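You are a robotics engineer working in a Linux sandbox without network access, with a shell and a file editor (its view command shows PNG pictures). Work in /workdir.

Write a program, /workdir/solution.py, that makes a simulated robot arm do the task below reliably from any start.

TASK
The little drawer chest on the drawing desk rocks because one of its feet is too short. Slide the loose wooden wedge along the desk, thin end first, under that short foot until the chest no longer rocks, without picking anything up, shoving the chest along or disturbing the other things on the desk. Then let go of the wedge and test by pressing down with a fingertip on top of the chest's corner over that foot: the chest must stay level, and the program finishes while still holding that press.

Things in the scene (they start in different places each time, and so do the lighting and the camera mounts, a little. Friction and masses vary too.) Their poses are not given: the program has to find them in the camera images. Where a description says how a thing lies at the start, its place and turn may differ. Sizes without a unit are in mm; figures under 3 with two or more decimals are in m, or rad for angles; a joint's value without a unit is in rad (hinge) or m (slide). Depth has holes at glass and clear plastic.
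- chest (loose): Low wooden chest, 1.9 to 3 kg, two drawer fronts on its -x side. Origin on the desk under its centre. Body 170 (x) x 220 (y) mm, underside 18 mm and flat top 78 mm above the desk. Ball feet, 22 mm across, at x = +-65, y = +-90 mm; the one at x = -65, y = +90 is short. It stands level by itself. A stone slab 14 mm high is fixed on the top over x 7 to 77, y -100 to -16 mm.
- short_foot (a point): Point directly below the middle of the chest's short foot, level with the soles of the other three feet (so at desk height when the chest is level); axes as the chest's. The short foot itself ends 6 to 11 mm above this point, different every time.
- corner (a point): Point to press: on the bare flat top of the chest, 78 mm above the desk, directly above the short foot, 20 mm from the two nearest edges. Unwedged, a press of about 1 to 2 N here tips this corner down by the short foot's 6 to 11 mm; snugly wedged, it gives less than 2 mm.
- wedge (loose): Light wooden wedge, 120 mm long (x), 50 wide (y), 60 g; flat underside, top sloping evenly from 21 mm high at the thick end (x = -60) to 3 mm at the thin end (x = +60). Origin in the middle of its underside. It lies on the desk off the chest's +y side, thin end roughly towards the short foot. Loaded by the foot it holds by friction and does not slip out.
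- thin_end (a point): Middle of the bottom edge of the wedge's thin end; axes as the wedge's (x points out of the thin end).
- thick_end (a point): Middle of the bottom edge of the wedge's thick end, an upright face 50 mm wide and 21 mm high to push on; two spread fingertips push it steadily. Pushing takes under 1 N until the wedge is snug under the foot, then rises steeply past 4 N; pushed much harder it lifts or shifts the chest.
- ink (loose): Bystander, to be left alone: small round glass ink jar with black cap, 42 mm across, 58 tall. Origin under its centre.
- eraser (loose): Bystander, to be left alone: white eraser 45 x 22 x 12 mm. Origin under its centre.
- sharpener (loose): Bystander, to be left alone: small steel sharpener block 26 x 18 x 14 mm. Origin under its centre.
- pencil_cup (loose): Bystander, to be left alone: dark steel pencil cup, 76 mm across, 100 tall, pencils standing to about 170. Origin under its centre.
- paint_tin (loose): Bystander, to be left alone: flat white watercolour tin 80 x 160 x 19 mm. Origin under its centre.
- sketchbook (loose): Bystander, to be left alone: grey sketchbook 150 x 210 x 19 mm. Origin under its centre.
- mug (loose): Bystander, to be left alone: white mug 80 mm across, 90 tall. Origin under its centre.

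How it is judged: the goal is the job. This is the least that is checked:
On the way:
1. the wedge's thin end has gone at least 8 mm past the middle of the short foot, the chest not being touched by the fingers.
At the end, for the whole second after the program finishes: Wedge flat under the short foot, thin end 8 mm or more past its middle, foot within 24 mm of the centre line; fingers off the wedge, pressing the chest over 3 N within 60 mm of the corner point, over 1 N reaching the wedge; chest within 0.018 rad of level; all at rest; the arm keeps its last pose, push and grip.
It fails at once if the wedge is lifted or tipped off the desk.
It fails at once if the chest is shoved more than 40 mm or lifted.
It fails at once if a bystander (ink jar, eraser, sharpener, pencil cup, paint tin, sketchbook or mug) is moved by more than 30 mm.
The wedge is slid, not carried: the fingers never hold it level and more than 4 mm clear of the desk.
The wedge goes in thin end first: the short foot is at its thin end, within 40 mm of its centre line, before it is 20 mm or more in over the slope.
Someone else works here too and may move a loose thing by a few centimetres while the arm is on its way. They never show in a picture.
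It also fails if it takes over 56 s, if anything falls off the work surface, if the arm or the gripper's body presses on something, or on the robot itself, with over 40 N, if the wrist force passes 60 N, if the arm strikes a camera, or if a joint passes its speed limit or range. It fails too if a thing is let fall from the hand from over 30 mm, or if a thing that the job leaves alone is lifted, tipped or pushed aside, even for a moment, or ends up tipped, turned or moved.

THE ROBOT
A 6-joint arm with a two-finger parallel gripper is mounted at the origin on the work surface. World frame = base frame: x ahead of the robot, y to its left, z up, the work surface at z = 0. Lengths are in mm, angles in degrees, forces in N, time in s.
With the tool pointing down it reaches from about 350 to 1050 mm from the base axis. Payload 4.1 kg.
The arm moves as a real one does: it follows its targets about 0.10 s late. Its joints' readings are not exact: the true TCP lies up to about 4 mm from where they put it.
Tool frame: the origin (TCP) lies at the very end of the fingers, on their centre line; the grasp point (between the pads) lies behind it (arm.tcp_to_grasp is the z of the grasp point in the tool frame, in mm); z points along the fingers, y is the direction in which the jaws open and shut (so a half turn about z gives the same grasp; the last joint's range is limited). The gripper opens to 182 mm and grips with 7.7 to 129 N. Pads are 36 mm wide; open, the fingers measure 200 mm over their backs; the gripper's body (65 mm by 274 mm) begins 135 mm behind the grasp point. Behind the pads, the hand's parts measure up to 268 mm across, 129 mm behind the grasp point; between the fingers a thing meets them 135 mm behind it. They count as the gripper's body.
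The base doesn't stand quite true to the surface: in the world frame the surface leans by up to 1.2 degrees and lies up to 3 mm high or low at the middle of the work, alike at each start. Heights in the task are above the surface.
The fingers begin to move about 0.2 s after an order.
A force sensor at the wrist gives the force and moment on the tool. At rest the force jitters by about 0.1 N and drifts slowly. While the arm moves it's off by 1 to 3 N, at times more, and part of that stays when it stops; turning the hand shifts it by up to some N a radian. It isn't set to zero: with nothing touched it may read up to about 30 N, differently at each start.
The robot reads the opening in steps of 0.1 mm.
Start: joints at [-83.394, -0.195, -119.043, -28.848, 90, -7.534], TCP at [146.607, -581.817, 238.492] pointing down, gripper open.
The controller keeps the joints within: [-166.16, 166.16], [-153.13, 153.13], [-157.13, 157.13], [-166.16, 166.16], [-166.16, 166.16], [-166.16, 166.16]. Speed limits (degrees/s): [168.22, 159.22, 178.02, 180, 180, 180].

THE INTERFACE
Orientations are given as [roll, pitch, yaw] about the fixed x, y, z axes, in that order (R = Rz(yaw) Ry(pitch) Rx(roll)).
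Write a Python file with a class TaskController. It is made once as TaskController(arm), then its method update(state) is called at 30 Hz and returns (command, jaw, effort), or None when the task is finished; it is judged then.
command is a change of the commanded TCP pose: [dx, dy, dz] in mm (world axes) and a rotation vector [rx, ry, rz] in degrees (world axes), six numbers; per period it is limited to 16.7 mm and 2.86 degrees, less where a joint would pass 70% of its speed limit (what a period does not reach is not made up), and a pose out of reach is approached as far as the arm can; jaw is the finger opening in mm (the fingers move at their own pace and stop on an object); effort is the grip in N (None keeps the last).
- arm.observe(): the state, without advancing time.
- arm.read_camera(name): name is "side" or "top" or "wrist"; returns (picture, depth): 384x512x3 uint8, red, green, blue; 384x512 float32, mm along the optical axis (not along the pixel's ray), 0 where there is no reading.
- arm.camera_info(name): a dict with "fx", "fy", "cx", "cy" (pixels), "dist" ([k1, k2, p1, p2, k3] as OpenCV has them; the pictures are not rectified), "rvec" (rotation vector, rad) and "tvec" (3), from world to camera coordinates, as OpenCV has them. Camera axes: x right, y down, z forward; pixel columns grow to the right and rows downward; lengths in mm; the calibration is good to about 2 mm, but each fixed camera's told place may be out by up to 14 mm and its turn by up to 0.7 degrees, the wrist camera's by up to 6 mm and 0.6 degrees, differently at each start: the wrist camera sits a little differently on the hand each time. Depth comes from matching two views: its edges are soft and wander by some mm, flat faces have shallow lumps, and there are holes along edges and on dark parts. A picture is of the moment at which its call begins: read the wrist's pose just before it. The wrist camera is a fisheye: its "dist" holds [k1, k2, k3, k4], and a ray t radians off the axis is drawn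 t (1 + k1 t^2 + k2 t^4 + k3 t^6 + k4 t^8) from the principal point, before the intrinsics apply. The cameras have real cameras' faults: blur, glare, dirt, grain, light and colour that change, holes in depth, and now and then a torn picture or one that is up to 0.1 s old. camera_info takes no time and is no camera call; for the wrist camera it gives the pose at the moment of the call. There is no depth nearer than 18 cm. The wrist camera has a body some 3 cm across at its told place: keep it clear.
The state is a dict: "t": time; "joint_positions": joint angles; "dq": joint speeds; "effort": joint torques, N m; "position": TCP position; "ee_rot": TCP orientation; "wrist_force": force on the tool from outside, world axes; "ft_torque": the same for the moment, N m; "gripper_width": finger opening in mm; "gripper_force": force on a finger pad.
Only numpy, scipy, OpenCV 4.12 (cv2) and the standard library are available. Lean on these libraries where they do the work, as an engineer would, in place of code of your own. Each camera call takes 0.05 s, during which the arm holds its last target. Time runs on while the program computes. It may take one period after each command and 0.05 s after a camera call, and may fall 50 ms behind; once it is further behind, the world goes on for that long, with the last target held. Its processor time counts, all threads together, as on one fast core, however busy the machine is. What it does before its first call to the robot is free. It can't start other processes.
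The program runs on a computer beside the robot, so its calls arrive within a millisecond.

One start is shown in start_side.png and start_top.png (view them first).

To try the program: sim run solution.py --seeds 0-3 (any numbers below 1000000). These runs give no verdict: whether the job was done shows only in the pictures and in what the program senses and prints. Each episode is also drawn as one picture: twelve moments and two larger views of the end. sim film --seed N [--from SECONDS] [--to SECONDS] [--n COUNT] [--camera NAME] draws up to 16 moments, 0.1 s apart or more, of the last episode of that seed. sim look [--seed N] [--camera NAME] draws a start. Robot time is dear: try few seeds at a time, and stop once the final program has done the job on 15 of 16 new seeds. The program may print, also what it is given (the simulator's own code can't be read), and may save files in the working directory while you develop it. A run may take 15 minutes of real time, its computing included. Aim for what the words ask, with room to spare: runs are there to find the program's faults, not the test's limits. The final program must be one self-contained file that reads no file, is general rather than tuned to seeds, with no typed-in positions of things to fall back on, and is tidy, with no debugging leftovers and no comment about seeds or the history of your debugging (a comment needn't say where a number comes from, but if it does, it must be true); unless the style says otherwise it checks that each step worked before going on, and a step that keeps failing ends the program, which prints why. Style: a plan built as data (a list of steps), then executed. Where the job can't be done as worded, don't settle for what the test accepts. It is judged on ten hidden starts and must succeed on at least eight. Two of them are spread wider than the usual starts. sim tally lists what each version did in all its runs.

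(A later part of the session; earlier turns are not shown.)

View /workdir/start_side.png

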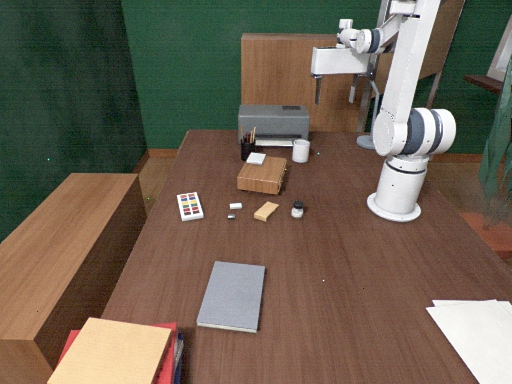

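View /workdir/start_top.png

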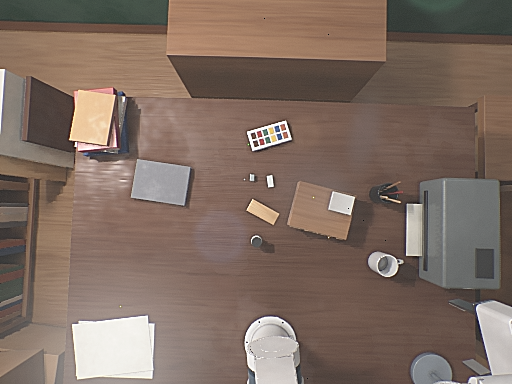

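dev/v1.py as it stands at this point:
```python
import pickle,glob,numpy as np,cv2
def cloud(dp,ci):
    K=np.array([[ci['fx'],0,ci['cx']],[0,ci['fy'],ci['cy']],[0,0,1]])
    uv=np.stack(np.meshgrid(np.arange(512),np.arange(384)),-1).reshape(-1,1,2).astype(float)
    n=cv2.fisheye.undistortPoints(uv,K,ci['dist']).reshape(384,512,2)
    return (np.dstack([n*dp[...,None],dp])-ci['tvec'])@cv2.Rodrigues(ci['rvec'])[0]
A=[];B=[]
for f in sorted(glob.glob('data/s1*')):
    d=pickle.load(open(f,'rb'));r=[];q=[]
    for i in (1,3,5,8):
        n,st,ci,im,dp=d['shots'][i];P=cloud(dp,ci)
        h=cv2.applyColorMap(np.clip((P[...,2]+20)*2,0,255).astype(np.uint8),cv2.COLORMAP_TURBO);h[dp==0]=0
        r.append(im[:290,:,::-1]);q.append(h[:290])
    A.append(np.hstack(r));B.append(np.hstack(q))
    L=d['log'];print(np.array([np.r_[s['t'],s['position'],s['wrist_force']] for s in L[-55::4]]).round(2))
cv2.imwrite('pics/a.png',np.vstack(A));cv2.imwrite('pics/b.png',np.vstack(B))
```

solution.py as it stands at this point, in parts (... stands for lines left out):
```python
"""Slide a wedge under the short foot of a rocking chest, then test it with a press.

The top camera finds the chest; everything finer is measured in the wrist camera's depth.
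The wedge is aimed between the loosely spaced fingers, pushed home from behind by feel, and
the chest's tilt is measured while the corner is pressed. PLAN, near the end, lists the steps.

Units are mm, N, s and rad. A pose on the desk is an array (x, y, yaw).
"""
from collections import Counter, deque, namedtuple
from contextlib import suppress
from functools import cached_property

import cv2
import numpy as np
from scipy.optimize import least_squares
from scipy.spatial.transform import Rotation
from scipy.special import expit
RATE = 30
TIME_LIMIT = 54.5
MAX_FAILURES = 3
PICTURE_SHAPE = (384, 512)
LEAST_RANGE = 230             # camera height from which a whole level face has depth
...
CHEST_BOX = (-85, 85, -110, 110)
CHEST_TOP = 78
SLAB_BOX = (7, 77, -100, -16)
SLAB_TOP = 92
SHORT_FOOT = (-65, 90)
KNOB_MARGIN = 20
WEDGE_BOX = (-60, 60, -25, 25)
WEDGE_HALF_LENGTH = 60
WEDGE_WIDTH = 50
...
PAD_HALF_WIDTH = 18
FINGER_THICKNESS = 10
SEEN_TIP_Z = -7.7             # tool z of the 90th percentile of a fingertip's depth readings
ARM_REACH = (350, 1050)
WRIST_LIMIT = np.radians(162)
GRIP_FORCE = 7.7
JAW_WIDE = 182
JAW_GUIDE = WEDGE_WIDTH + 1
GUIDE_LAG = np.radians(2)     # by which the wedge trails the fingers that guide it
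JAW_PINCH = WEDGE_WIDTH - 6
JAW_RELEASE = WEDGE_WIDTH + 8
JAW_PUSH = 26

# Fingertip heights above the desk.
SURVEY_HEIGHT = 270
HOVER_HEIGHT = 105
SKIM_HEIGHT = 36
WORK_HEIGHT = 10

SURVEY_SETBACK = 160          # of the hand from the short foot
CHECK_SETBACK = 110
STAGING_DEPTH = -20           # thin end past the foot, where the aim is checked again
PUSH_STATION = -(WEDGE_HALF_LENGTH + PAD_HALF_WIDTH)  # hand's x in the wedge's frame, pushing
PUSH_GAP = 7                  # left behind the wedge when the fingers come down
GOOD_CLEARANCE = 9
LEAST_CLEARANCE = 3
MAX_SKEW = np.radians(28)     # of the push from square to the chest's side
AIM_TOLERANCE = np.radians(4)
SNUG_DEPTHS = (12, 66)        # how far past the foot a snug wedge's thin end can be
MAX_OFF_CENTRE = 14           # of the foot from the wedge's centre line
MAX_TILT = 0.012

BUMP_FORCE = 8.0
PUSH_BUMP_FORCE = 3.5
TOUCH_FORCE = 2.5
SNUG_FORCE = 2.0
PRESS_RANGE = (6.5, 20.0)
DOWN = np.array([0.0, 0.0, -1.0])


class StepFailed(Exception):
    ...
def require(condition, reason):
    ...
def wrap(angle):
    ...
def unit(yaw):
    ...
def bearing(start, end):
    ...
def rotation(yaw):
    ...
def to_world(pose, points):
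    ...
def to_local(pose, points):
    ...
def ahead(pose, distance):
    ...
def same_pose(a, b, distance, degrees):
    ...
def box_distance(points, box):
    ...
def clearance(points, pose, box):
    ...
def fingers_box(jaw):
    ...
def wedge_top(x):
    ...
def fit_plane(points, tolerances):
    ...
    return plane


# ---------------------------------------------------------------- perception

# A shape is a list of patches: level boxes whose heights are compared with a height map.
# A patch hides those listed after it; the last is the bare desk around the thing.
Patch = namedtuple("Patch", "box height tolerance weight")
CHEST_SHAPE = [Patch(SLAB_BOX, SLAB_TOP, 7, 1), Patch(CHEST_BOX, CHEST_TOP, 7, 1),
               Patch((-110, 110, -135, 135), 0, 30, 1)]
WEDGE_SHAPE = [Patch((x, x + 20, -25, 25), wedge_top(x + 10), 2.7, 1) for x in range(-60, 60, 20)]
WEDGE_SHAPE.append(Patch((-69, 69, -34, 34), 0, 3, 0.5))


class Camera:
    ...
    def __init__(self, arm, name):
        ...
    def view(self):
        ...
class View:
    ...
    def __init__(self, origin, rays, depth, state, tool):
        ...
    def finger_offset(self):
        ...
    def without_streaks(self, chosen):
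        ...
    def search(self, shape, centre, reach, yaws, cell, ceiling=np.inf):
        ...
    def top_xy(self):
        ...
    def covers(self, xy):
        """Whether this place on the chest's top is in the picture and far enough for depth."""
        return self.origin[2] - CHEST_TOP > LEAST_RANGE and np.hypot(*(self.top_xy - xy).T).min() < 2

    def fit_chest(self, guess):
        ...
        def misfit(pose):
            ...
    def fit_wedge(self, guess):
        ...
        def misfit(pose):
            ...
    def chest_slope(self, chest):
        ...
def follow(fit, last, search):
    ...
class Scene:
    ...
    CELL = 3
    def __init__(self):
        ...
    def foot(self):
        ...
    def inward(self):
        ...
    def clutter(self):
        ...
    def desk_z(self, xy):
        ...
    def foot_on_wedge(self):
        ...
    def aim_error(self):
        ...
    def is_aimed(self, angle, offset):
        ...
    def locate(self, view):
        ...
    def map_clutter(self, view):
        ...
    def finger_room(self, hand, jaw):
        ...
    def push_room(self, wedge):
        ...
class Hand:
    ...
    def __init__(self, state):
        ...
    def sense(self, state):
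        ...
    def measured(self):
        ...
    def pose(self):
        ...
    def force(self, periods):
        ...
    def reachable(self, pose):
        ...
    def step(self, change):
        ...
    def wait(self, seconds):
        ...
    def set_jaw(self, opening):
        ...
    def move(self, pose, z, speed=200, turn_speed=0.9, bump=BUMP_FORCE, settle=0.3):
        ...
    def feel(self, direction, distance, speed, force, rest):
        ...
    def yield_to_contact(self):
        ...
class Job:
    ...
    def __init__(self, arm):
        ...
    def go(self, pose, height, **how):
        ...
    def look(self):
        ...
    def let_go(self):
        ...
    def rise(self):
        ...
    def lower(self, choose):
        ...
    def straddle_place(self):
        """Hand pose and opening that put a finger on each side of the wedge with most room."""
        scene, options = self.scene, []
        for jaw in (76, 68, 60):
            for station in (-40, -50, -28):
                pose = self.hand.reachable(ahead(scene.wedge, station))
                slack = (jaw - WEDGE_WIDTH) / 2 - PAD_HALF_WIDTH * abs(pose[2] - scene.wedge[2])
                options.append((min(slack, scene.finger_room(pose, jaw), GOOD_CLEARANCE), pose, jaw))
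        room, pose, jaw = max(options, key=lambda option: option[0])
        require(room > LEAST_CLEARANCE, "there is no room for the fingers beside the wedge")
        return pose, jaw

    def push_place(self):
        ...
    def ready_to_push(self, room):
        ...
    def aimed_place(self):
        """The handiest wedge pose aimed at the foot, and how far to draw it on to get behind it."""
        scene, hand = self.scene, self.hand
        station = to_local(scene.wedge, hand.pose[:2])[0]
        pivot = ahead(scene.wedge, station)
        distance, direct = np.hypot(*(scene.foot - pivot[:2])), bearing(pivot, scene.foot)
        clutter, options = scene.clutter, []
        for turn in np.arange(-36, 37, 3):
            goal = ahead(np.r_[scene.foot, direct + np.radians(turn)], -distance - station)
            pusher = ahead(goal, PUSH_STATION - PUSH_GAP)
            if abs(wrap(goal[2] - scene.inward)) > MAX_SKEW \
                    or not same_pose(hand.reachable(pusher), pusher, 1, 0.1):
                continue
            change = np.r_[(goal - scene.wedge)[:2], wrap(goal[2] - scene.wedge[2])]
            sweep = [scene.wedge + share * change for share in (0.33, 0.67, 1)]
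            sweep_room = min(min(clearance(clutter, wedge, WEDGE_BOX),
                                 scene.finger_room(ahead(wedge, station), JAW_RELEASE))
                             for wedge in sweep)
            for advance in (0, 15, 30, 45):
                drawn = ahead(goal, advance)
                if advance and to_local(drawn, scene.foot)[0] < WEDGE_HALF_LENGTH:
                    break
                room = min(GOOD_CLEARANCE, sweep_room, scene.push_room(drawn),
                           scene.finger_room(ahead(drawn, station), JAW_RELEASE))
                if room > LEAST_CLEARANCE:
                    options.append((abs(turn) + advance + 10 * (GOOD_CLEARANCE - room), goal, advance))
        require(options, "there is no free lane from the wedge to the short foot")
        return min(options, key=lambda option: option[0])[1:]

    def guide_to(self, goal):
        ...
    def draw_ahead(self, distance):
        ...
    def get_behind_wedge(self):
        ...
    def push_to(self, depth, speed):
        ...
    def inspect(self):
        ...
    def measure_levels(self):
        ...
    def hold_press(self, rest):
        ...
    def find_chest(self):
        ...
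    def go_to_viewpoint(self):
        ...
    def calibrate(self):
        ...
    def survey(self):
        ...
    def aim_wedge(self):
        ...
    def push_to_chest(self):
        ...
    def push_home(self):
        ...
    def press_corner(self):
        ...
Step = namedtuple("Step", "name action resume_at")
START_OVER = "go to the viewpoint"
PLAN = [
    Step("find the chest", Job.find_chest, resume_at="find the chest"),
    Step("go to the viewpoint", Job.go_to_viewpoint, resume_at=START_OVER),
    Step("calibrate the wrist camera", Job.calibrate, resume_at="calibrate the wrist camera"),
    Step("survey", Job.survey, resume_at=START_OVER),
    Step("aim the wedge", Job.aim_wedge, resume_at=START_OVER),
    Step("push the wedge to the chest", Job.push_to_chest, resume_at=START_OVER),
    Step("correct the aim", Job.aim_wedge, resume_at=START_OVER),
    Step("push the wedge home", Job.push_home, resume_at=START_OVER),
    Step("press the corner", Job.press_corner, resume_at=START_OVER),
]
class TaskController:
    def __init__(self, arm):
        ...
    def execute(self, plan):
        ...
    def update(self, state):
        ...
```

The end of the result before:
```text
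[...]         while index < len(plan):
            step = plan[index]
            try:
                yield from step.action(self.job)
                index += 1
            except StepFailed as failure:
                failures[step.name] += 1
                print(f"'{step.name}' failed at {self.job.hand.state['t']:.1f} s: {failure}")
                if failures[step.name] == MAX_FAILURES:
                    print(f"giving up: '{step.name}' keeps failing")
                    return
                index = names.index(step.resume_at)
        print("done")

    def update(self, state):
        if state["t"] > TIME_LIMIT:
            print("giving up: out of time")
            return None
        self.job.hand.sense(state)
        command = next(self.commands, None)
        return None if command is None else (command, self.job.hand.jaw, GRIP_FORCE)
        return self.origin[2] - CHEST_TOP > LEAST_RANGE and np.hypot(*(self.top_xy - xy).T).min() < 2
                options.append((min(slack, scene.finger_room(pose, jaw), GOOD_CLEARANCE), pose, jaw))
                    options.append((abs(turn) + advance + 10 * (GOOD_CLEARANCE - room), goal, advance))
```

```bash
cd /workdir; python3 - <<'E'
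s=open('solution.py').read()
def R(a,b):
    global s
    assert s.count(a)==1,a
    s=s.replace(a,b)
R("LEAST_RANGE and np.hypot","LEAST_RANGE \\\n            and np.hypot")
R("                options.append((min(slack, scene.finger_room(pose, jaw), GOOD_CLEARANCE), pose, jaw))","                room = min(GOOD_CLEARANCE, slack, scene.finger_room(pose, jaw))\n                options.append((room, pose, jaw))")
R("                    options.append((abs(turn) + advance + 10 * (GOOD_CLEARANCE - room), goal, advance))","                    cost = abs(turn) + advance + 10 * (GOOD_CLEARANCE - room)\n                    options.append((cost, goal, advance))")
R('Patch = namedtuple("Patch", "box height tolerance weight")','Patch = namedtuple("Patch", "box height tolerance weight")')
R("GUIDE_LAG = np.radians(2)     # by which the wedge trails the fingers that guide it\n","")
R("JAW_PUSH = 26\n","JAW_PUSH = 26\nGUIDE_LAG = np.radians(2)     # by which the wedge trails the fingers that guide it\n")
R("SURVEY_SETBACK = 160 ","# Distances and tolerances on the desk.\nSURVEY_SETBACK = 160 ")
R("BUMP_FORCE = 8.0\n","# Forces. The arm is stiff, so hard things are only ever met at a creep.\nBUMP_FORCE = 8.0\n")
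R("Units are mm, N, s and rad. A pose","Units are mm, N, s and rad unless a name says degrees. A pose")
R(" is an array (x, y, yaw)."," is (x, y, yaw).")
R("for turn in np.arange(-36, 37, 3):","for degrees in range(-36, 37, 3):")
R("np.radians(turn)]","np.radians(degrees)]")
R("abs(turn) + advance","abs(degrees) + advance")
open('solution.py','w').write(s)
E
awk 'length>100' solution.py; sim run solution.py --seeds 200-207
```

```text
seed 200: ran (37.68 s, 0.14 s of it while the program computed)
  peaks (forces smoothed over 0.04 s; joint_speed as a share of its limit): {'wrist_N': 11.13, 'joint_speed': 0.46}
  printed:
    wedge snug 36 mm past the foot, 1 mm off its centre line
    pressing the corner with 9.4 N; the chest tilts by 0.0002 rad
    done
seed 201: ran (38.13 s, 0.16 s of it while the program computed)
  peaks (forces smoothed over 0.04 s; joint_speed as a share of its limit): {'wrist_N': 15.12, 'joint_speed': 0.42}
  printed:
    wedge snug 39 mm past the foot, 3 mm off its centre line
    pressing the corner with 14.1 N; the chest tilts by 0.0008 rad
    done
seed 202: ran (36.42 s, 0.15 s of it while the program computed)
  peaks (forces smoothed over 0.04 s; joint_speed as a share of its limit): {'wrist_N': 7.45, 'joint_speed': 0.43}
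  printed:
    wedge snug 26 mm past the foot, -1 mm off its centre line
    pressing the corner with 7.0 N; the chest tilts by 0.0009 rad
    done
seed 203: ran (36.96 s, 0.19 s of it while the program computed)
  peaks (forces smoothed over 0.04 s; joint_speed as a share of its limit): {'wrist_N': 8.77, 'joint_speed': 0.4}
  printed:
    wedge snug 28 mm past the foot, -0 mm off its centre line
    pressing the corner with 6.6 N; the chest tilts by 0.0004 rad
    done
seed 204: ran (34.57 s, 0.13 s of it while the program computed)
  peaks (forces smoothed over 0.04 s; joint_speed as a share of its limit): {'wrist_N': 12.47, 'joint_speed': 0.41}
  printed:
    wedge snug 16 mm past the foot, -2 mm off its centre line
    pressing the corner with 10.8 N; the chest tilts by 0.0011 rad
    done
seed 205: ran (38.73 s, 0.07 s of it while the program computed)
  peaks (forces smoothed over 0.04 s; joint_speed as a share of its limit): {'wrist_N': 13.71, 'joint_speed': 0.42}
  printed:
    wedge snug 31 mm past the foot, 1 mm off its centre line
    pressing the corner with 11.8 N; the chest tilts by 0.0011 rad
    done
seed 206: ran (33.32 s, 0.06 s of it while the program computed)
  peaks (forces smoothed over 0.04 s; joint_speed as a share of its limit): {'wrist_N': 10.6, 'joint_speed': 0.42}
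  printed:
    wedge snug 47 mm past the foot, 0 mm off its centre line
    pressing the corner with 8.4 N; the chest tilts by 0.0009 rad
    done
seed 207: ran (32.62 s, 0.16 s of it while the program computed)
  peaks (forces smoothed over 0.04 s; joint_speed as a share of its limit): {'wrist_N': 9.72, 'joint_speed': 0.4}
  printed:
    wedge snug 44 mm past the foot, -2 mm off its centre line
    pressing the corner with 8.8 N; the chest tilts by 0.0006 rad
    done
seed 200 drawn, picture: /workdir/pics/film_37_200.png
seed 201 drawn, picture: /workdir/pics/film_37_201.png
seed 202 drawn, picture: /workdir/pics/film_37_202.png
seed 203 drawn, picture: /workdir/pics/film_37_203.png
seed 204 drawn, picture: /workdir/pics/film_37_204.png
seed 205 drawn, picture: /workdir/pics/film_37_205.png
seed 206 drawn, picture: /workdir/pics/film_37_206.png
seed 207 drawn, picture: /workdir/pics/film_37_207.png
8 run
```

```bash
cd /workdir; sim run solution.py --seeds 208-215 | grep -v drawn; sim film --seed 204 --n 2 --camera side; python3 -c "
import cv2,glob;print([(f,cv2.imread(f).shape) for f in glob.glob('pics/part*')])"
```

View /workdir/pics/film_37_204.png

```text
seed 208: ran (34.4 s, 0.07 s of it while the program computed)
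  peaks (forces smoothed over 0.04 s; joint_speed as a share of its limit): {'wrist_N': 10.95, 'joint_speed': 0.38}
  printed:
    wedge snug 48 mm past the foot, -1 mm off its centre line
    pressing the corner with 9.6 N; the chest tilts by 0.0007 rad
    done
seed 209: ran (35.69 s, 0.16 s of it while the program computed)
  peaks (forces smoothed over 0.04 s; joint_speed as a share of its limit): {'wrist_N': 8.73, 'joint_speed': 0.46}
  printed:
    wedge snug 22 mm past the foot, -0 mm off its centre line
    pressing the corner with 6.8 N; the chest tilts by 0.0005 rad
    done
seed 210: ran (34.76 s, 0.16 s of it while the program computed)
  peaks (forces smoothed over 0.04 s; joint_speed as a share of its limit): {'wrist_N': 13.42, 'joint_speed': 0.42}
  printed:
    wedge snug 17 mm past the foot, -3 mm off its centre line
    pressing the corner with 11.2 N; the chest tilts by 0.0008 rad
    done
seed 211: ran (30.93 s, 0.17 s of it while the program computed)
  peaks (forces smoothed over 0.04 s; joint_speed as a share of its limit): {'wrist_N': 9.78, 'joint_speed': 0.44}
  printed:
    wedge snug 28 mm past the foot, 3 mm off its centre line
    pressing the corner with 7.1 N; the chest tilts by 0.0006 rad
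    done
seed 212: ran (37.03 s, 0.16 s of it while the program computed)
  peaks (forces smoothed over 0.04 s; joint_speed as a share of its limit): {'wrist_N': 9.29, 'joint_speed': 0.39}
  printed:
    wedge snug 21 mm past the foot, 2 mm off its centre line
    pressing the corner with 8.6 N; the chest tilts by 0.0013 rad
    done
seed 213: ran (31.11 s, 0.14 s of it while the program computed)
  peaks (forces smoothed over 0.04 s; joint_speed as a share of its limit): {'wrist_N': 9.0, 'joint_speed': 0.44}
  printed:
    wedge snug 30 mm past the foot, 2 mm off its centre line
    pressing the corner with 6.9 N; the chest tilts by 0.0010 rad
    done
seed 214: ran (36.72 s, 0.15 s of it while the program computed)
  peaks (forces smoothed over 0.04 s; joint_speed as a share of its limit): {'wrist_N': 6.62, 'joint_speed': 0.42}
  printed:
    wedge snug 32 mm past the foot, 1 mm off its centre line
    pressing the corner with 6.5 N; the chest tilts by 0.0006 rad
    done
seed 215: ran (30.89 s, 0.06 s of it while the program computed)
  peaks (forces smoothed over 0.04 s; joint_speed as a share of its limit): {'wrist_N': 9.34, 'joint_speed': 0.37}
  printed:
    wedge snug 33 mm past the foot, -4 mm off its centre line
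    pressing the corner with 8.6 N; the chest tilts by 0.0012 rad
    done
8 run
picture: /workdir/pics/part_1_204.png
[('pics/part_0_33.png', (675, 1200, 3)), ('pics/part_1_204.png', (450, 1200, 3))]
```

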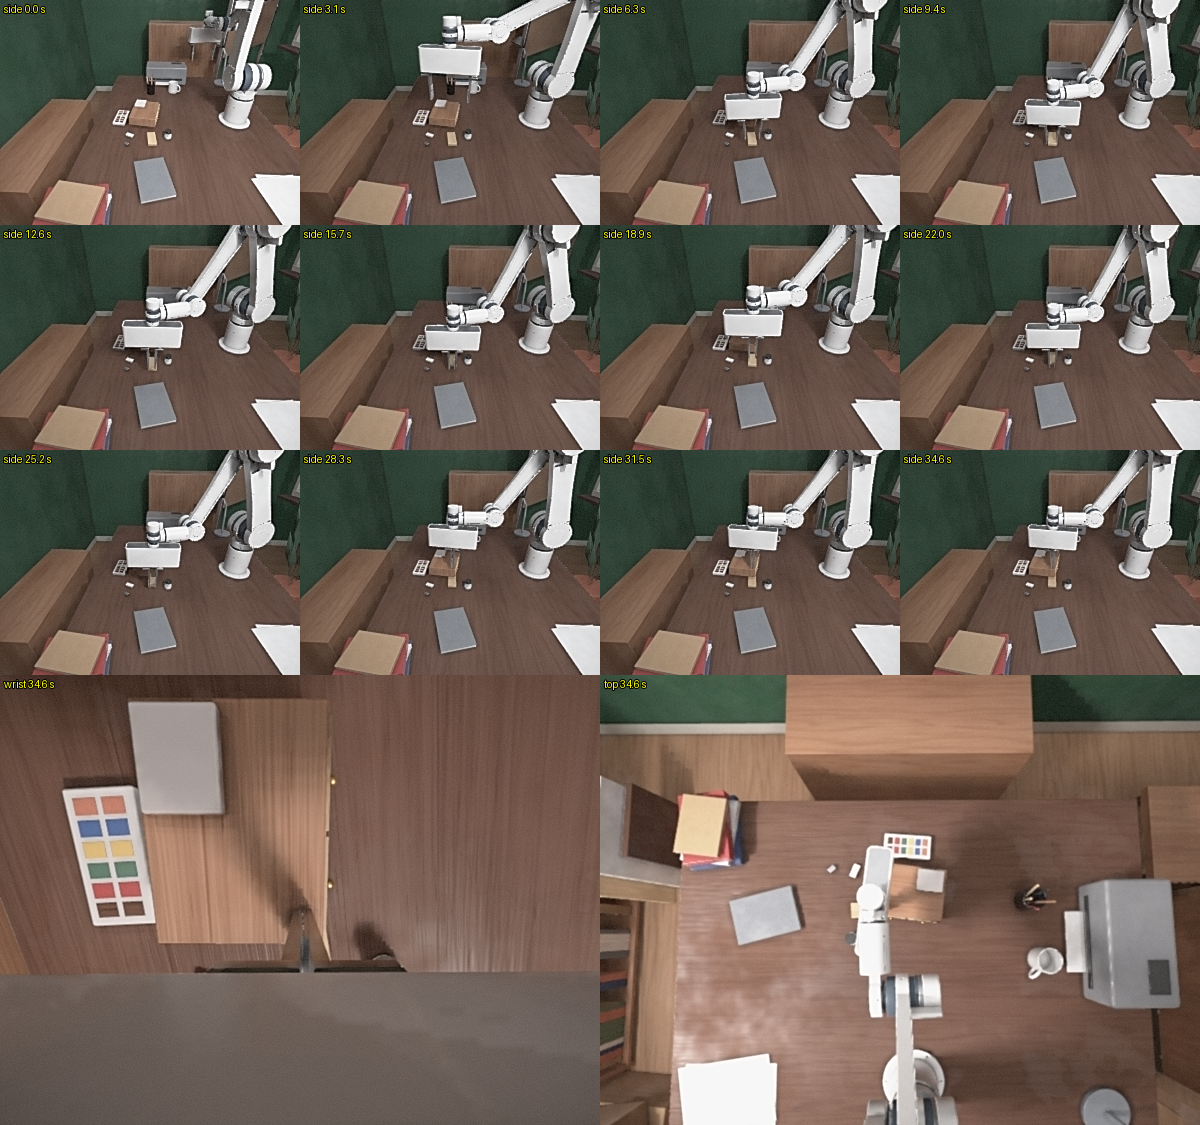

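```bash
cd /workdir; rm pics/part*; for s in $(seq 200 215); do sim film --seed $s --n 2 --camera side >/dev/null; done; python3 -c "
import cv2,glob,numpy as np
L=[]
for s in range(200,216):
    a=cv2.imread(glob.glob(f'pics/part_*_{s}.png')[0],0);p,q=a[:,:600],a[:,600:]
    o=cv2.resize(np.dstack([p,p,q])[140:390,170:420],(480,480));cv2.putText(o,str(s),(5,470),0,.7,(0,255,0),2);L.append(o)
cv2.imwrite('pics/a.png',np.vstack([np.hstack(L[i:i+4]) for i in range(0,16,4)]))"; sim tally solution.py | tail -20
```

View /workdir/pics/a.png

```text
version 1, dev/cap0.py: 6 runs, on seeds 0-5; peak wrist force 0 N, highest fall 0 mm, largest shift of a thing to be left alone 0 mm
version 2, dev/cap1.py: 4 runs, on seeds 11,19,22,31; peak wrist force 2 N, highest fall 0 mm, largest shift of a thing to be left alone 0 mm
version 3, dev/log.py: 2 runs, on seeds 19,22; peak wrist force 60 N, highest fall 0 mm, largest shift of a thing to be left alone 0 mm
version 4, dev/log.py: 3 runs, on seeds 11,22; peak wrist force 60 N, highest fall 0 mm, largest shift of a thing to be left alone 12 mm
version 5, dev/log.py: 10 runs, on seeds 5,11,16,22,28,33,100-103; peak wrist force 14 N, highest fall 0 mm, largest shift of a thing to be left alone 6 mm
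version 6, dev/pinch.py: 2 runs, on seeds 29,35; peak wrist force 15 N, highest fall 0 mm, largest shift of a thing to be left alone 0 mm
version 7, dev/j6.py: 1 runs, on seeds 33; peak wrist force 6 N, highest fall 0 mm, largest shift of a thing to be left alone 0 mm
version 8, dev/j6.py: 1 runs, on seeds 33; peak wrist force 9 N, highest fall 0 mm, largest shift of a thing to be left alone 0 mm
version 9, solution.py as it stands: 16 runs, on seeds 200-215; peak wrist force 15 N, highest fall 0 mm, largest shift of a thing to be left alone 1 mm
```

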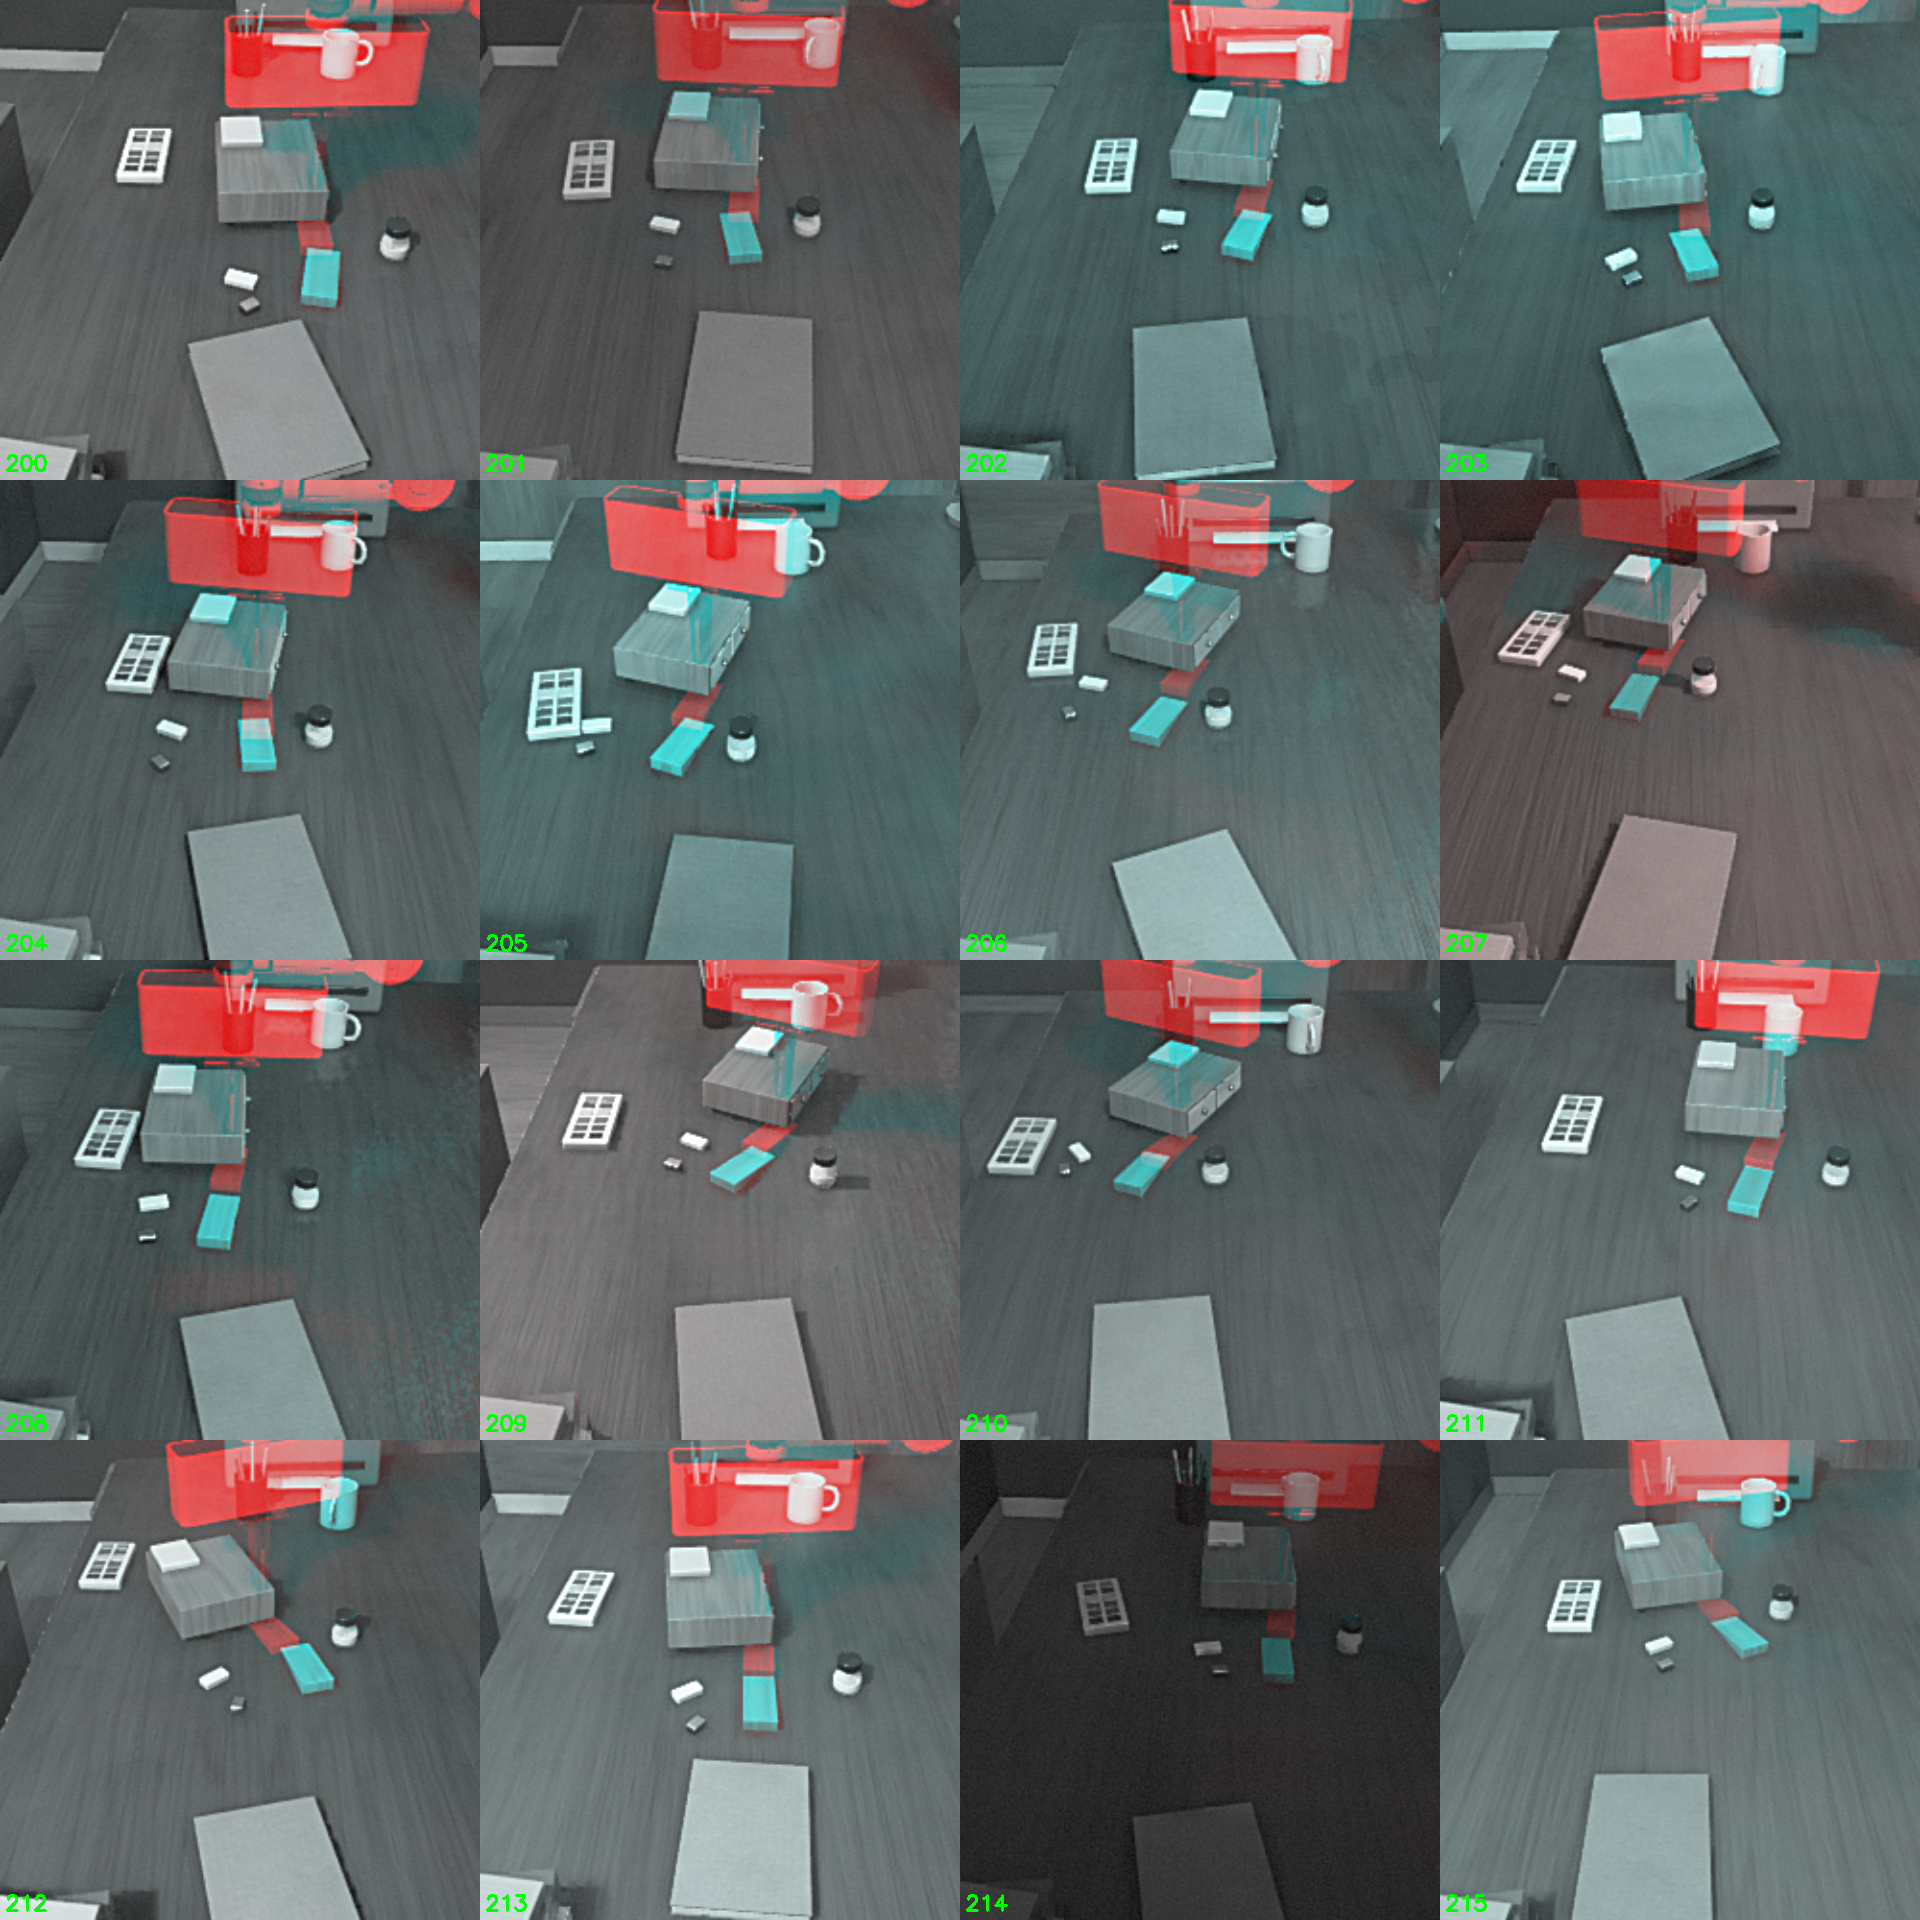

